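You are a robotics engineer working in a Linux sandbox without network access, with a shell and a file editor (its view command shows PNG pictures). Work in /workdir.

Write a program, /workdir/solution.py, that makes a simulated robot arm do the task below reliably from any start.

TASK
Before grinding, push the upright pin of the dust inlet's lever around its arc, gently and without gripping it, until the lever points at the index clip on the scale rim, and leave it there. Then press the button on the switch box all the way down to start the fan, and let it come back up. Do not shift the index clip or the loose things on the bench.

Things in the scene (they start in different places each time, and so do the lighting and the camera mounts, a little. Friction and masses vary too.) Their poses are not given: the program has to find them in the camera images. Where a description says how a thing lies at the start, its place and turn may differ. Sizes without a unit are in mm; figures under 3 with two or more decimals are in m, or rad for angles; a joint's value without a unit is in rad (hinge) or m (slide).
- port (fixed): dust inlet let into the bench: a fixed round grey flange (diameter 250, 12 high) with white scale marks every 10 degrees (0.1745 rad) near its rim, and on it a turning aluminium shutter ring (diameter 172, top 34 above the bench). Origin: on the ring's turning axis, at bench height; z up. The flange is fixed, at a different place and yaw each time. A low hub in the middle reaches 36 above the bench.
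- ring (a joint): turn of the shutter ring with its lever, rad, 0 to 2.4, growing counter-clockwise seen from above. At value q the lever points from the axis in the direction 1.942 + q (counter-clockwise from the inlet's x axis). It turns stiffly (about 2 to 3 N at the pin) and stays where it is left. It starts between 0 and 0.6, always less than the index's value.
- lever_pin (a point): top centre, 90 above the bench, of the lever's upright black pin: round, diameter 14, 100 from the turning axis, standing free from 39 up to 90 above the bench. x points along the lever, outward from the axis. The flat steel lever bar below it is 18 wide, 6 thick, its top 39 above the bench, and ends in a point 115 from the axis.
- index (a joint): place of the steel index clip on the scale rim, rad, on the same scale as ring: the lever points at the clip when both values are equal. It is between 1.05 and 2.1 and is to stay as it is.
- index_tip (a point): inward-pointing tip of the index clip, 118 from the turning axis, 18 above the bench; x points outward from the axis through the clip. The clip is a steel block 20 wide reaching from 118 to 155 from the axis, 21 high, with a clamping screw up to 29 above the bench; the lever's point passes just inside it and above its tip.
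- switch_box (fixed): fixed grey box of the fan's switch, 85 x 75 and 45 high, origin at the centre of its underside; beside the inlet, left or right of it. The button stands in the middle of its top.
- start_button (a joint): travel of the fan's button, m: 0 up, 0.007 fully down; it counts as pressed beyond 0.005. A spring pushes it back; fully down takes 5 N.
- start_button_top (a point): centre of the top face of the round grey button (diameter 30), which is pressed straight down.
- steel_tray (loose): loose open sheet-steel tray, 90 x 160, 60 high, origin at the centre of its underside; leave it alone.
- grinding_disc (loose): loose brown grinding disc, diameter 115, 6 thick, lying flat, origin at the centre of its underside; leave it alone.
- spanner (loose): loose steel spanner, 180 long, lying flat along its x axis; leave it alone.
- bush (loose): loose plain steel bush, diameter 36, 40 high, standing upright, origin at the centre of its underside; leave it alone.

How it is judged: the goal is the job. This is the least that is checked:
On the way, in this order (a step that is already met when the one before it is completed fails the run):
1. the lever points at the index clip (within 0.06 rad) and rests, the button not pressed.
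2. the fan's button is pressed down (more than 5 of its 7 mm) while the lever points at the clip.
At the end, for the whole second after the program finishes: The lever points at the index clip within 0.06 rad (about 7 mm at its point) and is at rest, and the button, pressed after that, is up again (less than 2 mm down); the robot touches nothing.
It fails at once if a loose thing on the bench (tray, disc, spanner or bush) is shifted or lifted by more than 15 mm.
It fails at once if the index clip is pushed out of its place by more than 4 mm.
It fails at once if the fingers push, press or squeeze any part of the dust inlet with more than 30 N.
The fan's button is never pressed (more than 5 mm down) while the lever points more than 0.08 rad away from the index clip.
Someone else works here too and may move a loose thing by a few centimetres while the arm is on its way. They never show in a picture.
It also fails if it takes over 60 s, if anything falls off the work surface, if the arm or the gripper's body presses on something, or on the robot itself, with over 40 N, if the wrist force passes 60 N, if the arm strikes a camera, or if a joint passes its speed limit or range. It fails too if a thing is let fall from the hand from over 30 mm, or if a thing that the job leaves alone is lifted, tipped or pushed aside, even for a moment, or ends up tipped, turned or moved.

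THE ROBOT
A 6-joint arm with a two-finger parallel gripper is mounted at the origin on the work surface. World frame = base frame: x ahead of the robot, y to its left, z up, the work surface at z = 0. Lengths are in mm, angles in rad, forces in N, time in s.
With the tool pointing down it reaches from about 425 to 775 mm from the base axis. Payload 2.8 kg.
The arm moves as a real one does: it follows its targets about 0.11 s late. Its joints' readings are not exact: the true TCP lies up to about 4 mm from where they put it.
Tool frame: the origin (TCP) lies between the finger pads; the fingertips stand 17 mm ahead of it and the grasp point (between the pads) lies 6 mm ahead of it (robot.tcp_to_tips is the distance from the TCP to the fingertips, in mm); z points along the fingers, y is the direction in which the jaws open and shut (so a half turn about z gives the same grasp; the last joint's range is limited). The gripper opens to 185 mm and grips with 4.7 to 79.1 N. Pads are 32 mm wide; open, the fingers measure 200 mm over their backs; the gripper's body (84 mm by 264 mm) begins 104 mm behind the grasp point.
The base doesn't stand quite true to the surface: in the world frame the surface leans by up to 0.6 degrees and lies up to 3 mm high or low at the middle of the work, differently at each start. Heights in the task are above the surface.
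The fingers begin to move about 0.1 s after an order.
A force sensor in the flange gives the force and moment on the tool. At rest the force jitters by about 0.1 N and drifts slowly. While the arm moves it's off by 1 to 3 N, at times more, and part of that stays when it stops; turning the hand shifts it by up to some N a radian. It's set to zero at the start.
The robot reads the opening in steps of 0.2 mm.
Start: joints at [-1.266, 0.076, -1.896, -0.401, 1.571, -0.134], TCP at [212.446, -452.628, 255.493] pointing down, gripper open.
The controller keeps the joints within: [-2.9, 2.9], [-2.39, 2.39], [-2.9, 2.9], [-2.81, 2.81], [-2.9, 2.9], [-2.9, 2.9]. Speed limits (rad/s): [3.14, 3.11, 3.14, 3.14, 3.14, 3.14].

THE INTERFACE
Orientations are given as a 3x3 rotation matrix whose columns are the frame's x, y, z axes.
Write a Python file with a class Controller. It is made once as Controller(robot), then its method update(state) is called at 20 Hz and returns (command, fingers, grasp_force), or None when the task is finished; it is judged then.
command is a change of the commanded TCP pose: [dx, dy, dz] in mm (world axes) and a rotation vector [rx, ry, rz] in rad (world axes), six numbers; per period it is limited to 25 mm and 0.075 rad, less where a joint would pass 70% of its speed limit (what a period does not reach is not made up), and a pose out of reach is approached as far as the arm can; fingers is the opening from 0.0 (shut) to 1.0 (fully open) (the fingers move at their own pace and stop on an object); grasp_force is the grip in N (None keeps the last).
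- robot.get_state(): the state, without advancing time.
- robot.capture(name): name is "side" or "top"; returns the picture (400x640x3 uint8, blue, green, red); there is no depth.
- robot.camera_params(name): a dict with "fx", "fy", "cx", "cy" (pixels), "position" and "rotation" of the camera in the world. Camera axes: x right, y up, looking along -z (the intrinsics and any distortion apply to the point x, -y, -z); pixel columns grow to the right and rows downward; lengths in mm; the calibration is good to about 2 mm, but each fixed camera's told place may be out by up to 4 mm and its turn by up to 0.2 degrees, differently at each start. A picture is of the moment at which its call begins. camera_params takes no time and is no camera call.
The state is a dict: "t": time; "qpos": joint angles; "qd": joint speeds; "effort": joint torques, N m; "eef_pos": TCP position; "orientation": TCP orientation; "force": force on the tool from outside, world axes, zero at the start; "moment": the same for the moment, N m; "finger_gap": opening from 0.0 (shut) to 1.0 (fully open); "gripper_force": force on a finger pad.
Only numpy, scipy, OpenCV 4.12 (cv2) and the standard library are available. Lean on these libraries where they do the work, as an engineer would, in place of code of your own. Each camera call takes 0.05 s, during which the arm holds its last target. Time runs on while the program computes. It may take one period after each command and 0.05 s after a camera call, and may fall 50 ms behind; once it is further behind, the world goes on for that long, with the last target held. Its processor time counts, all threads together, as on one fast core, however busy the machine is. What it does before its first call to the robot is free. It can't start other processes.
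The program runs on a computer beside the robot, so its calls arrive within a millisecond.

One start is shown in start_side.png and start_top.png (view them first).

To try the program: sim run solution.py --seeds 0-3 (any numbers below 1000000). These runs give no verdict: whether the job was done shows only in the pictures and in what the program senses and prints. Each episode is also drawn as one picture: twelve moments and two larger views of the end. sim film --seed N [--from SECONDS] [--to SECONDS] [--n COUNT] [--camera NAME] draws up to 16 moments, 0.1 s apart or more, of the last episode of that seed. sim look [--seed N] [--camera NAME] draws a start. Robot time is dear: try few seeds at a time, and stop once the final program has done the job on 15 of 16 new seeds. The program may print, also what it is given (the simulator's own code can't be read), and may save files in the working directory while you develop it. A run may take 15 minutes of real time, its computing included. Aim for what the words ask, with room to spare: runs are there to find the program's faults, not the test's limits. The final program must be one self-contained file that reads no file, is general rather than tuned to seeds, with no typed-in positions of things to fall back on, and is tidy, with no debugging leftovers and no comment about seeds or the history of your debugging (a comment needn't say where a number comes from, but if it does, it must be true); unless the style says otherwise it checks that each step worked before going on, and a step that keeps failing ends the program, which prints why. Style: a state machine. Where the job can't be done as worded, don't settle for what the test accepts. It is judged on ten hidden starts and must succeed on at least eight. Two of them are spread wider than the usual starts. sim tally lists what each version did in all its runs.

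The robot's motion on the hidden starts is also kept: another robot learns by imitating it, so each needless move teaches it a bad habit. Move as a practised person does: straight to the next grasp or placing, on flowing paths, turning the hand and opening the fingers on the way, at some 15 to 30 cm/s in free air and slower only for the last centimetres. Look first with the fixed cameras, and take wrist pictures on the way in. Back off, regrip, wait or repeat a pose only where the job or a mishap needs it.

View /workdir/start_side.png

View /workdir/start_top.png

```bash
cd /workdir; ls -la; sim --help; python3 -c "import cv2,scipy,numpy;print(cv2.__version__,scipy.__version__,numpy.__version__)"; nproc
```

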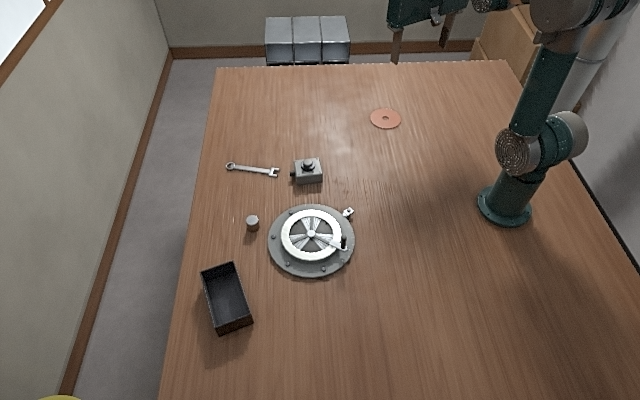

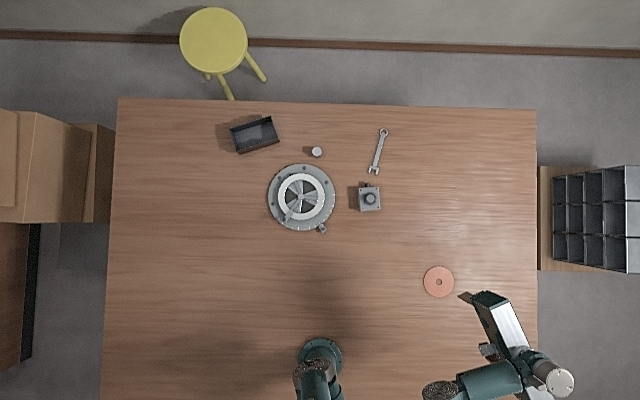

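```text
total 696
drwxr-xr-x  3 agent agent   4096 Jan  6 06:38 .
drwxr-xr-x 23 root  root    4096 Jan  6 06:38 ..
drwxr-xr-x  2 agent agent   4096 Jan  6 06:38 pics
-rw-r--r--  1 agent agent 342372 Jan  1  1970 start_side.png
-rw-r--r--  1 agent agent 353949 Jan  1  1970 start_top.png
usage: sim [-h] {run,look,film,tally} ...

positional arguments:
  {run,look,film,tally}

options:
  -h, --help            show this help message and exit
4.12.0 1.16.1 2.3.5
4
```

```bash
cd /workdir; sim run --help; sim look --help; sim film --help; mkdir -p data; cat > grab.py <<'E'
import numpy as np, pickle, os, time
class Controller:
    def __init__(s, robot):
        s.r=robot
    def update(s, st):
        r=s.r
        d={'st':st}
        for n in ('side','top'):
            d[n]=[r.capture(n) for _ in range(3)]
            d[n+'_p']=r.camera_params(n)
            print(n,d[n+'_p'])
        print(st, r.tcp_to_tips, [a for a in dir(r) if not a.startswith('_')])
        pickle.dump(d,open('data/g_%d.pkl'%time.time_ns(),'wb'))
        return None
E
sim run grab.py --seeds 0-1; ls data pics
```

```text
usage: sim run [-h] [--seeds SEEDS] [--film] program

positional arguments:
  program

options:
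  -h, --help     show this help message and exit
  --seeds SEEDS
  --film
usage: sim look [-h] [--seed SEED] [--camera CAMERA]

options:
  -h, --help       show this help message and exit
  --seed SEED
  --camera CAMERA
usage: sim film [-h] [--seed SEED] [--from START] [--to STOP] [--n N]
                [--camera CAMERA]

options:
  -h, --help       show this help message and exit
  --seed SEED
  --from START
  --to STOP
  --n N
  --camera CAMERA
seed 0: ran (1.6 s)
  peaks (forces smoothed over 0.04 s; joint_speed as a share of its limit): {'wrist_N': 0.03, 'joint_speed': 0.0}
  printed:
    side {'fx': 397.0824556755171, 'fy': 397.0824556755171, 'cx': 318.31861001117824, 'cy': 202.7922016628461, 'position': array([621.06767391, 718.47339187, 963.69377671]), 'rotation': array([[-0.9995164 , -0.0130455 ,  0.02822716],
           [ 0.02800273, -0.77229762,  0.63464339],
           [ 0.01352053,  0.63512691,  0.77228945]])}
    top {'fx': 330.9417713472431, 'fy': 330.9417713472431, 'cx': 319.4102121074733, 'cy': 198.81592505265095, 'position': array([ 515.08346908,   -9.41992341, 1220.80678804]), 'rotation': array([[-0.00593477,  0.99798924, -0.06310511],
           [-0.9999772 , -0.00612611, -0.00283911],
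           [-0.00321999,  0.06308682,  0.99800285]])}
    {'t': 0.0, 'qpos': array([-1.26600008,  0.07674551, -1.89645578, -0.40047574,  1.57079921,
           -0.13400575]), 'qd': array([ 6.83412714e-04, -9.66533098e-06, -9.11522316e-04,  8.50135108e-04,
           -4.30215202e-04,  2.38855000e-04]), 'effort': array([-5.31561504e-02, -2.75754847e+01,  1.81378155e+01, -5.42597540e+00,
            1.33463561e-03,  2.54274661e-03]), 'eef_pos': array([ 212.30779674, -452.18896229,  254.71163045]), 'orientation': array([[ 4.24854713e-01, -9.05261366e-01, -5.76209540e-04],
           [-9.05259531e-01, -4.24855023e-01,  1.84116748e-03],
           [-1.91154331e-03, -2.60609503e-04, -9.99998139e-01]]), 'force': array([0., 0., 0.]), 'moment': array([-6.52789237e-05, -9.18495312e-04,  5.55607366e-04]), 'gripper_force': 0.0, 'finger_gap': 1.0001950373821649} 17.0 ['PlanningError', 'camera_params', 'capture', 'get_state', 'tcp_to_tips']
seed 1: ran (1.6 s)
  peaks (forces smoothed over 0.04 s; joint_speed as a share of its limit): {'wrist_N': 0.02, 'joint_speed': 0.0}
  printed:
    side {'fx': 397.0824556755171, 'fy': 397.0824556755171, 'cx': 318.31861001117824, 'cy': 202.7922016628461, 'position': array([628.4530088 , 738.89524995, 970.32164986]), 'rotation': array([[-0.99785773, -0.05404414,  0.03686707],
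           [ 0.06515913, -0.77061792,  0.63395765],
           [-0.00585127,  0.63500177,  0.77248852]])}
    top {'fx': 330.9417713472431, 'fy': 330.9417713472431, 'cx': 319.4102121074733, 'cy': 198.81592505265095, 'position': array([ 510.12127264,    7.87331728, 1241.32608672]), 'rotation': array([[-2.02265436e-02,  9.97692726e-01, -6.48082663e-02],
           [-9.99795413e-01, -2.01928131e-02,  1.17551037e-03],
           [-1.35863064e-04,  6.48187839e-02,  9.97897042e-01]])}
    {'t': 0.0, 'qpos': array([-1.26600559,  0.07675024, -1.89645931, -0.40047991,  1.57079487,
           -0.13399877]), 'qd': array([-1.86946371e-05,  2.42291723e-04, -1.14016093e-03, -8.17441072e-04,
            7.34227792e-04,  1.01786269e-03]), 'effort': array([ 1.65118481e-01, -2.76958545e+01,  1.81180394e+01, -5.41962257e+00,
            2.55045602e-02,  6.04580528e-03]), 'eef_pos': array([ 212.30413836, -452.19022894,  254.70851991]), 'orientation': array([[ 4.24843396e-01, -9.05266674e-01, -5.81567460e-04],
           [-9.05264833e-01, -4.24843716e-01,  1.84377713e-03],
           [-1.91618527e-03, -2.56843969e-04, -9.99998131e-01]]), 'force': array([0., 0., 0.]), 'moment': array([0.01064588, 0.00709685, 0.00401149]), 'gripper_force': 0.0, 'finger_gap': 1.0001950373821649} 17.0 ['PlanningError', 'camera_params', 'capture', 'get_state', 'tcp_to_tips']
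2 run
data:
g_1799217526778522750.pkl
g_1799217526830987108.pkl

pics:
```

```bash
cd /workdir; sed -i '/print/d' grab.py; sim run grab.py --seeds 2-11 | tail -3; cat > util.py <<'E'
import numpy as np, pickle, glob, cv2
def load(): return [pickle.load(open(f,'rb')) for f in sorted(glob.glob('data/g_*.pkl'))]
def proj(p,P):
    q=(np.asarray(P,float)-p['position'])@p['rotation']
    return np.stack([p['cx']+p['fx']*q[...,0]/-q[...,2],p['cy']+p['fy']*q[...,1]/q[...,2]],-1)
E
python3 -c "
from util import *
D=load()
for n in ('top','side'):
    cv2.imwrite('all_%s.png'%n,np.vstack([np.hstack([d[n][0] for d in D[i*3:i*3+3]]) for i in range(4)]))
d=D[0]
print(np.std(d['top'][0].astype(float)-d['top'][1]),np.std(d['side'][0].astype(float)-d['side'][1]))
a=cv2.imread('start_top.png')[145:255,250:400];b=cv2.imread('start_side.png')[150:290,235:385]
cv2.imwrite('z.png',cv2.resize(np.vstack([a,b]),None,fx=7,fy=7,interpolation=cv2.INTER_CUBIC))
"
```

View /workdir/all_top.png

View /workdir/all_side.png

View /workdir/z.png

```text
seed 11: ran (1.6 s)
  peaks (forces smoothed over 0.04 s; joint_speed as a share of its limit): {'wrist_N': 0.15, 'joint_speed': 0.0}
10 run
3.4200252222071756 2.899494229160054
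```

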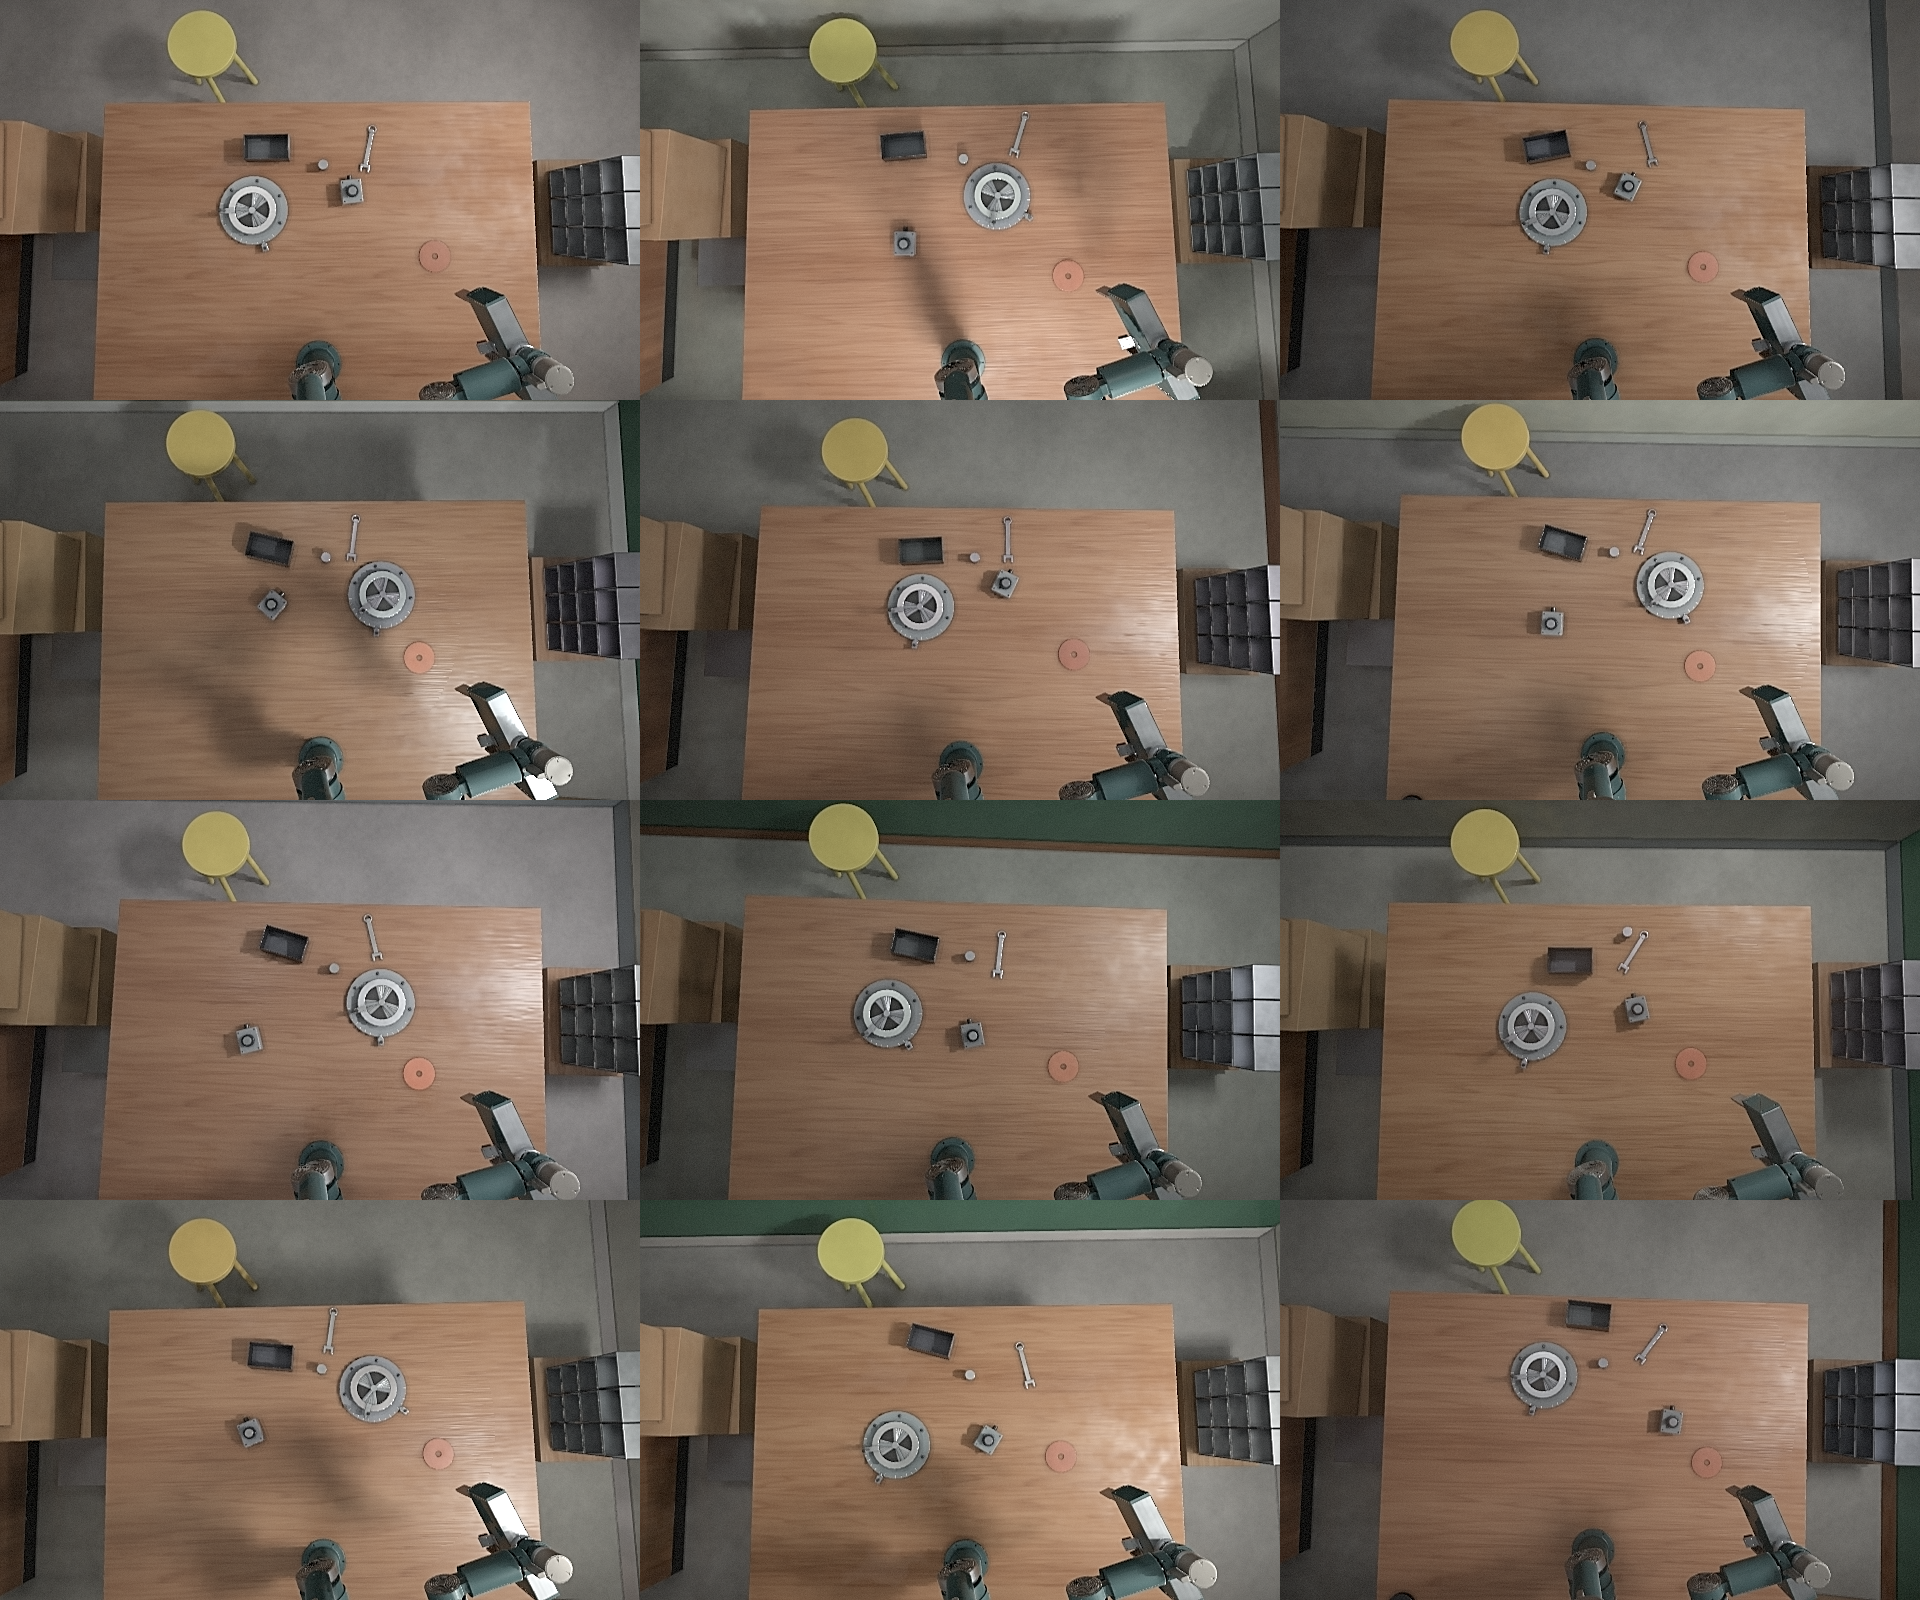

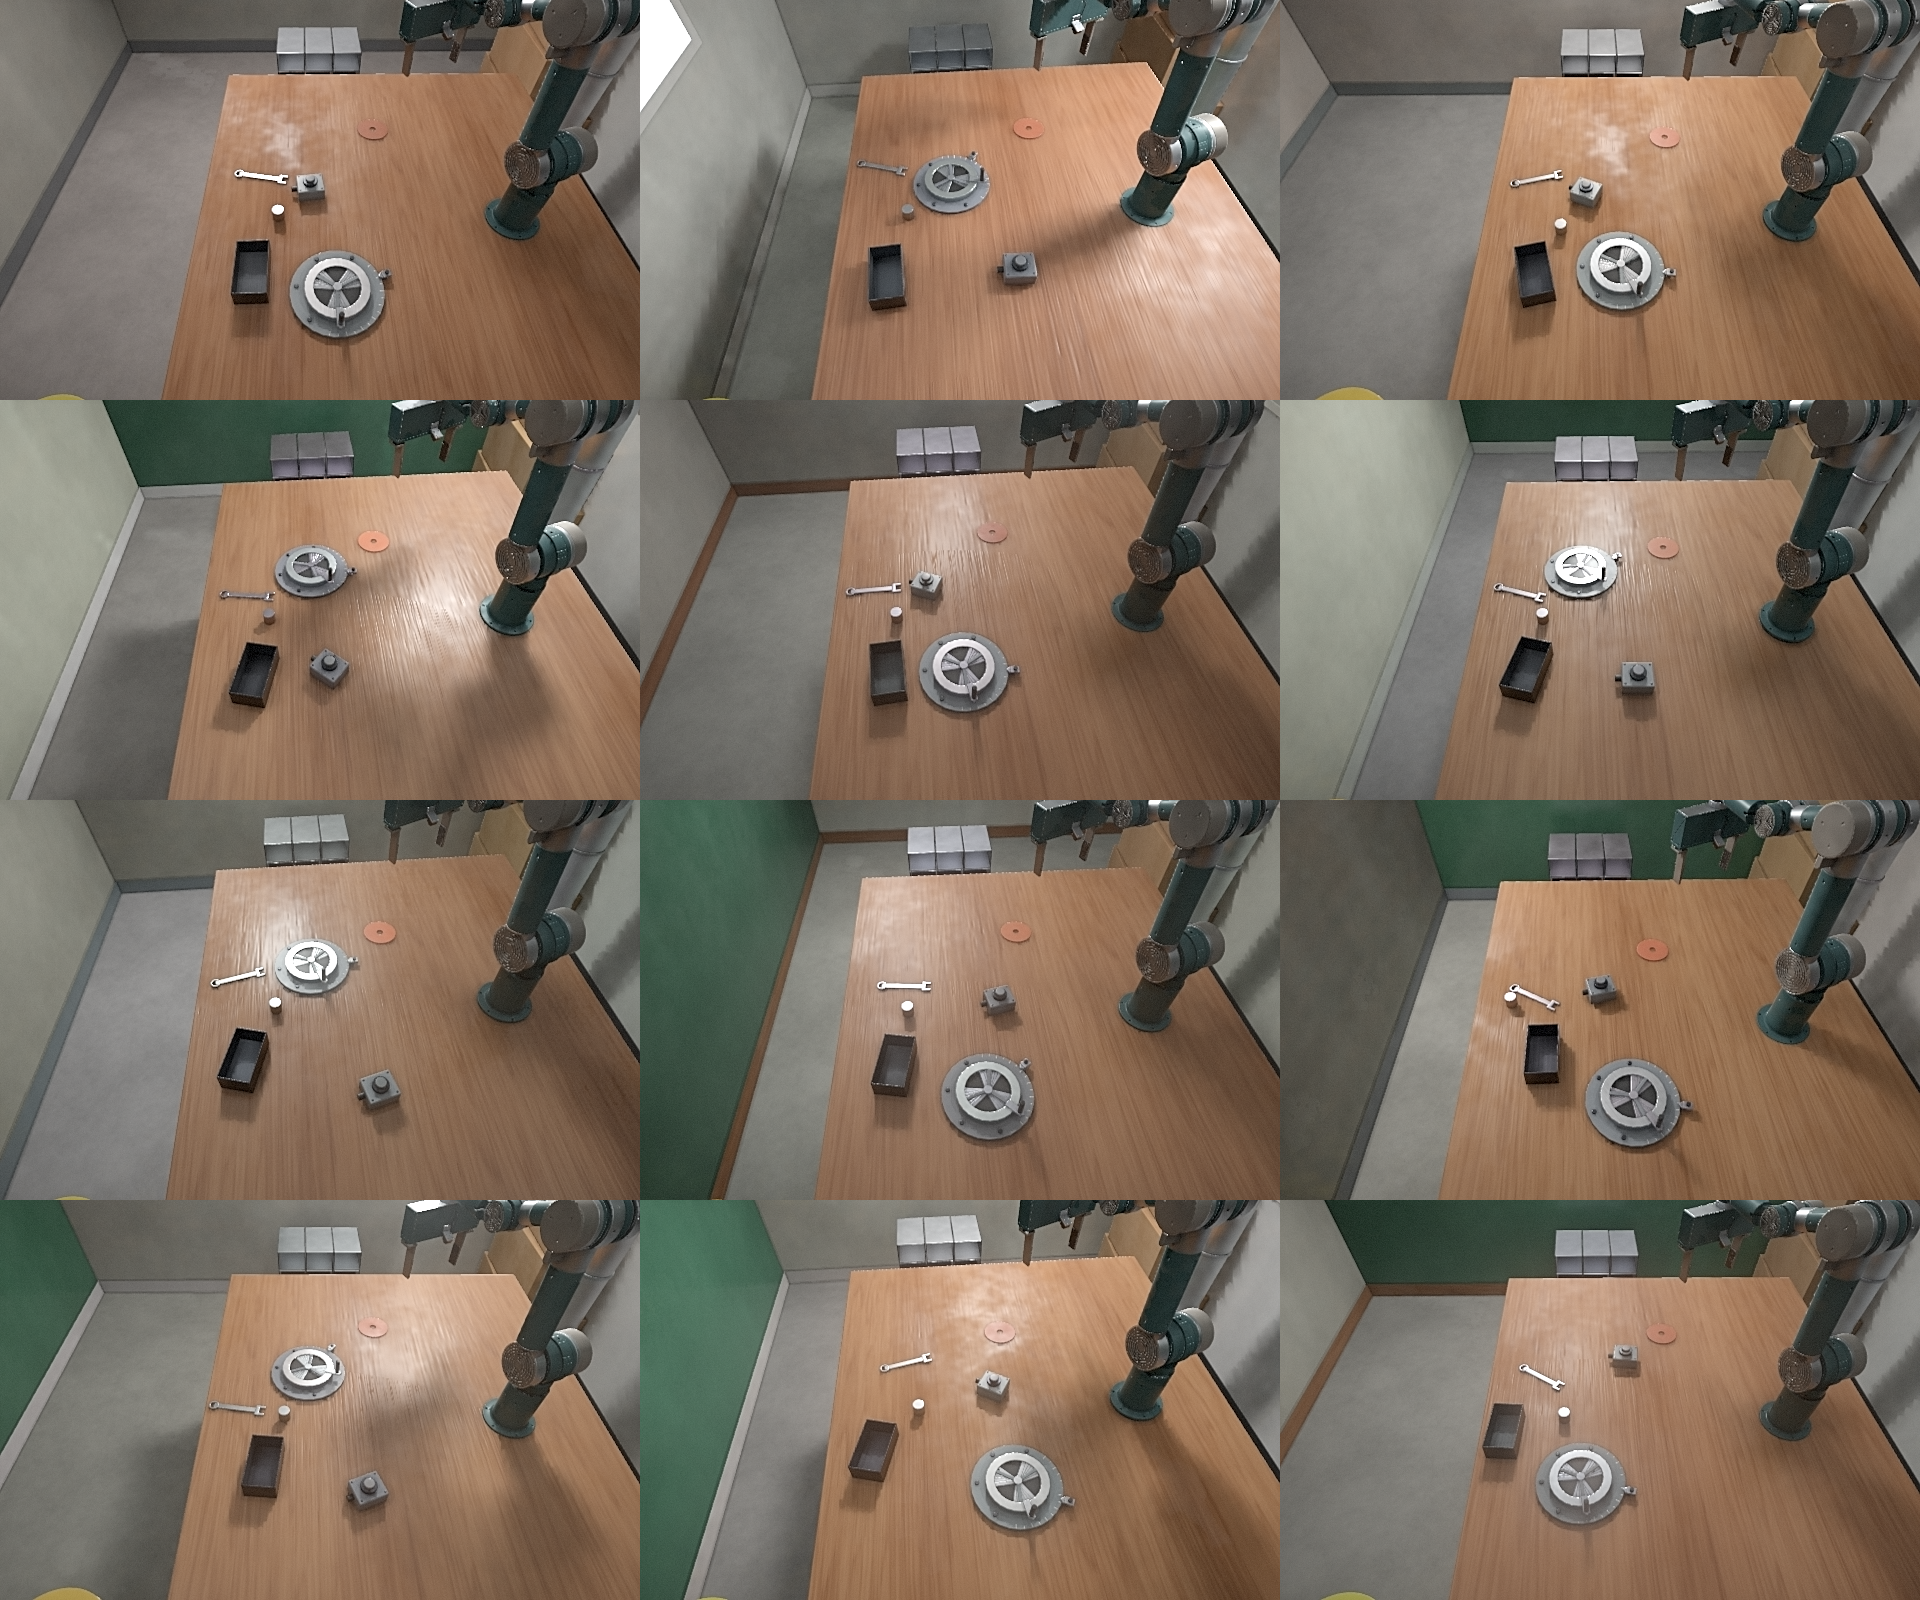

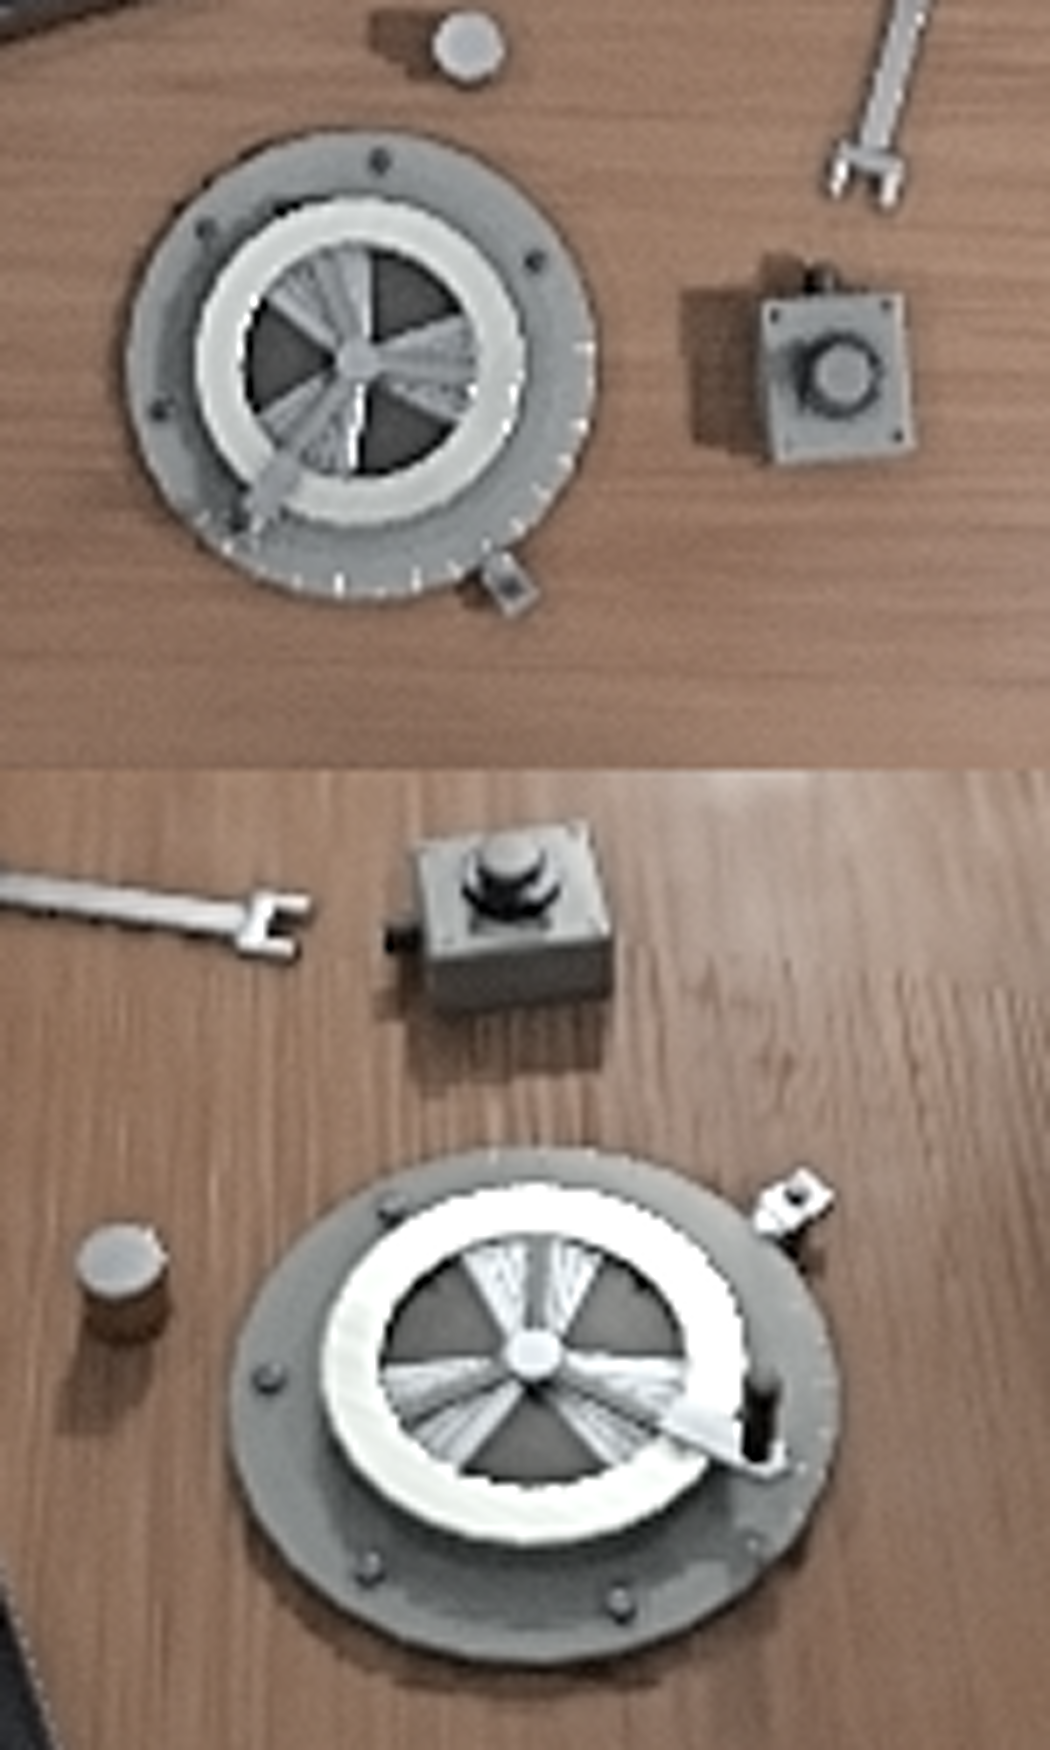

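```bash
cd /workdir; cat >> util.py <<'E'
def rect(img,p,c,z,half,res):
    g=np.arange(-half,half+1e-6,res)
    X,Y=np.meshgrid(c[0]+g,c[1]-g)
    uv=proj(p,np.dstack([X,Y,np.full_like(X,z)])).astype(np.float32)
    return cv2.remap(img,uv[...,0],uv[...,1],cv2.INTER_CUBIC)
def grey(img):
    f=img.astype(np.float32)
    return (f[...,2]-f[...,0])/(f.sum(2)/3+10)
def coarse(img,p):
    r=rect(grey(img),p,(550,0),12,550,4)
    g=np.arange(-40,41)*4;R=np.hypot(*np.meshgrid(g,g))
    T=((R>125)&(R<150))/((R>125)&(R<150)).sum()-(R<125)/(R<125).sum()
    s=cv2.filter2D(r,-1,T.astype(np.float32))
    i,j=np.unravel_index(s.argmax(),s.shape)
    return np.array([j*4.,550-i*4.])
E
python3 -c "
from util import *
D=load()
rows=[]
for d in D:
    o=[]
    for n in ('top','side'):
        im=np.mean(d[n],0).astype(np.float32)
        c=coarse(im,d[n+'_p']);print(n,c,np.hypot(*c).round(),end=' ')
        o.append(rect(im,d[n+'_p'],c,34,165,0.8))
    print()
    rows.append(np.hstack(o))
for k in range(2): cv2.imwrite('r%d.png'%k,np.vstack([np.hstack(rows[k*6+i*2:k*6+i*2+2]) for i in range(3)]))
"
```

View /workdir/r0.png

View /workdir/r1.png

```text
top [552. 238.] 601.0 side [548. 234.] 596.0 
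top [ 600. -130.] 614.0 side [ 600. -138.] 616.0 
top [544. 166.] 569.0 side [544. 170.] 570.0 
top [ 592. -230.] 635.0 side [ 596. -226.] 637.0 
top [564. 162.] 587.0 side [568. 162.] 591.0 
top [ 628. -238.] 672.0 side [  0. -26.] 26.0 
top [ 580. -202.] 614.0 side [ 16. -22.] 27.0 
top [528. 250.] 584.0 side [524. 246.] 579.0 
top [492. 238.] 547.0 side [492. 242.] 548.0 
top [ 632. -198.] 662.0 side [ 628. -190.] 656.0 
top [420. 254.] 491.0 side [428. 258.] 500.0 
top [648. 202.] 679.0 side [648. 210.] 681.0 
[ WARN:0@0.498] global loadsave.cpp:1063 imwrite_ Unsupported depth image for selected encoder is fallbacked to CV_8U.
```

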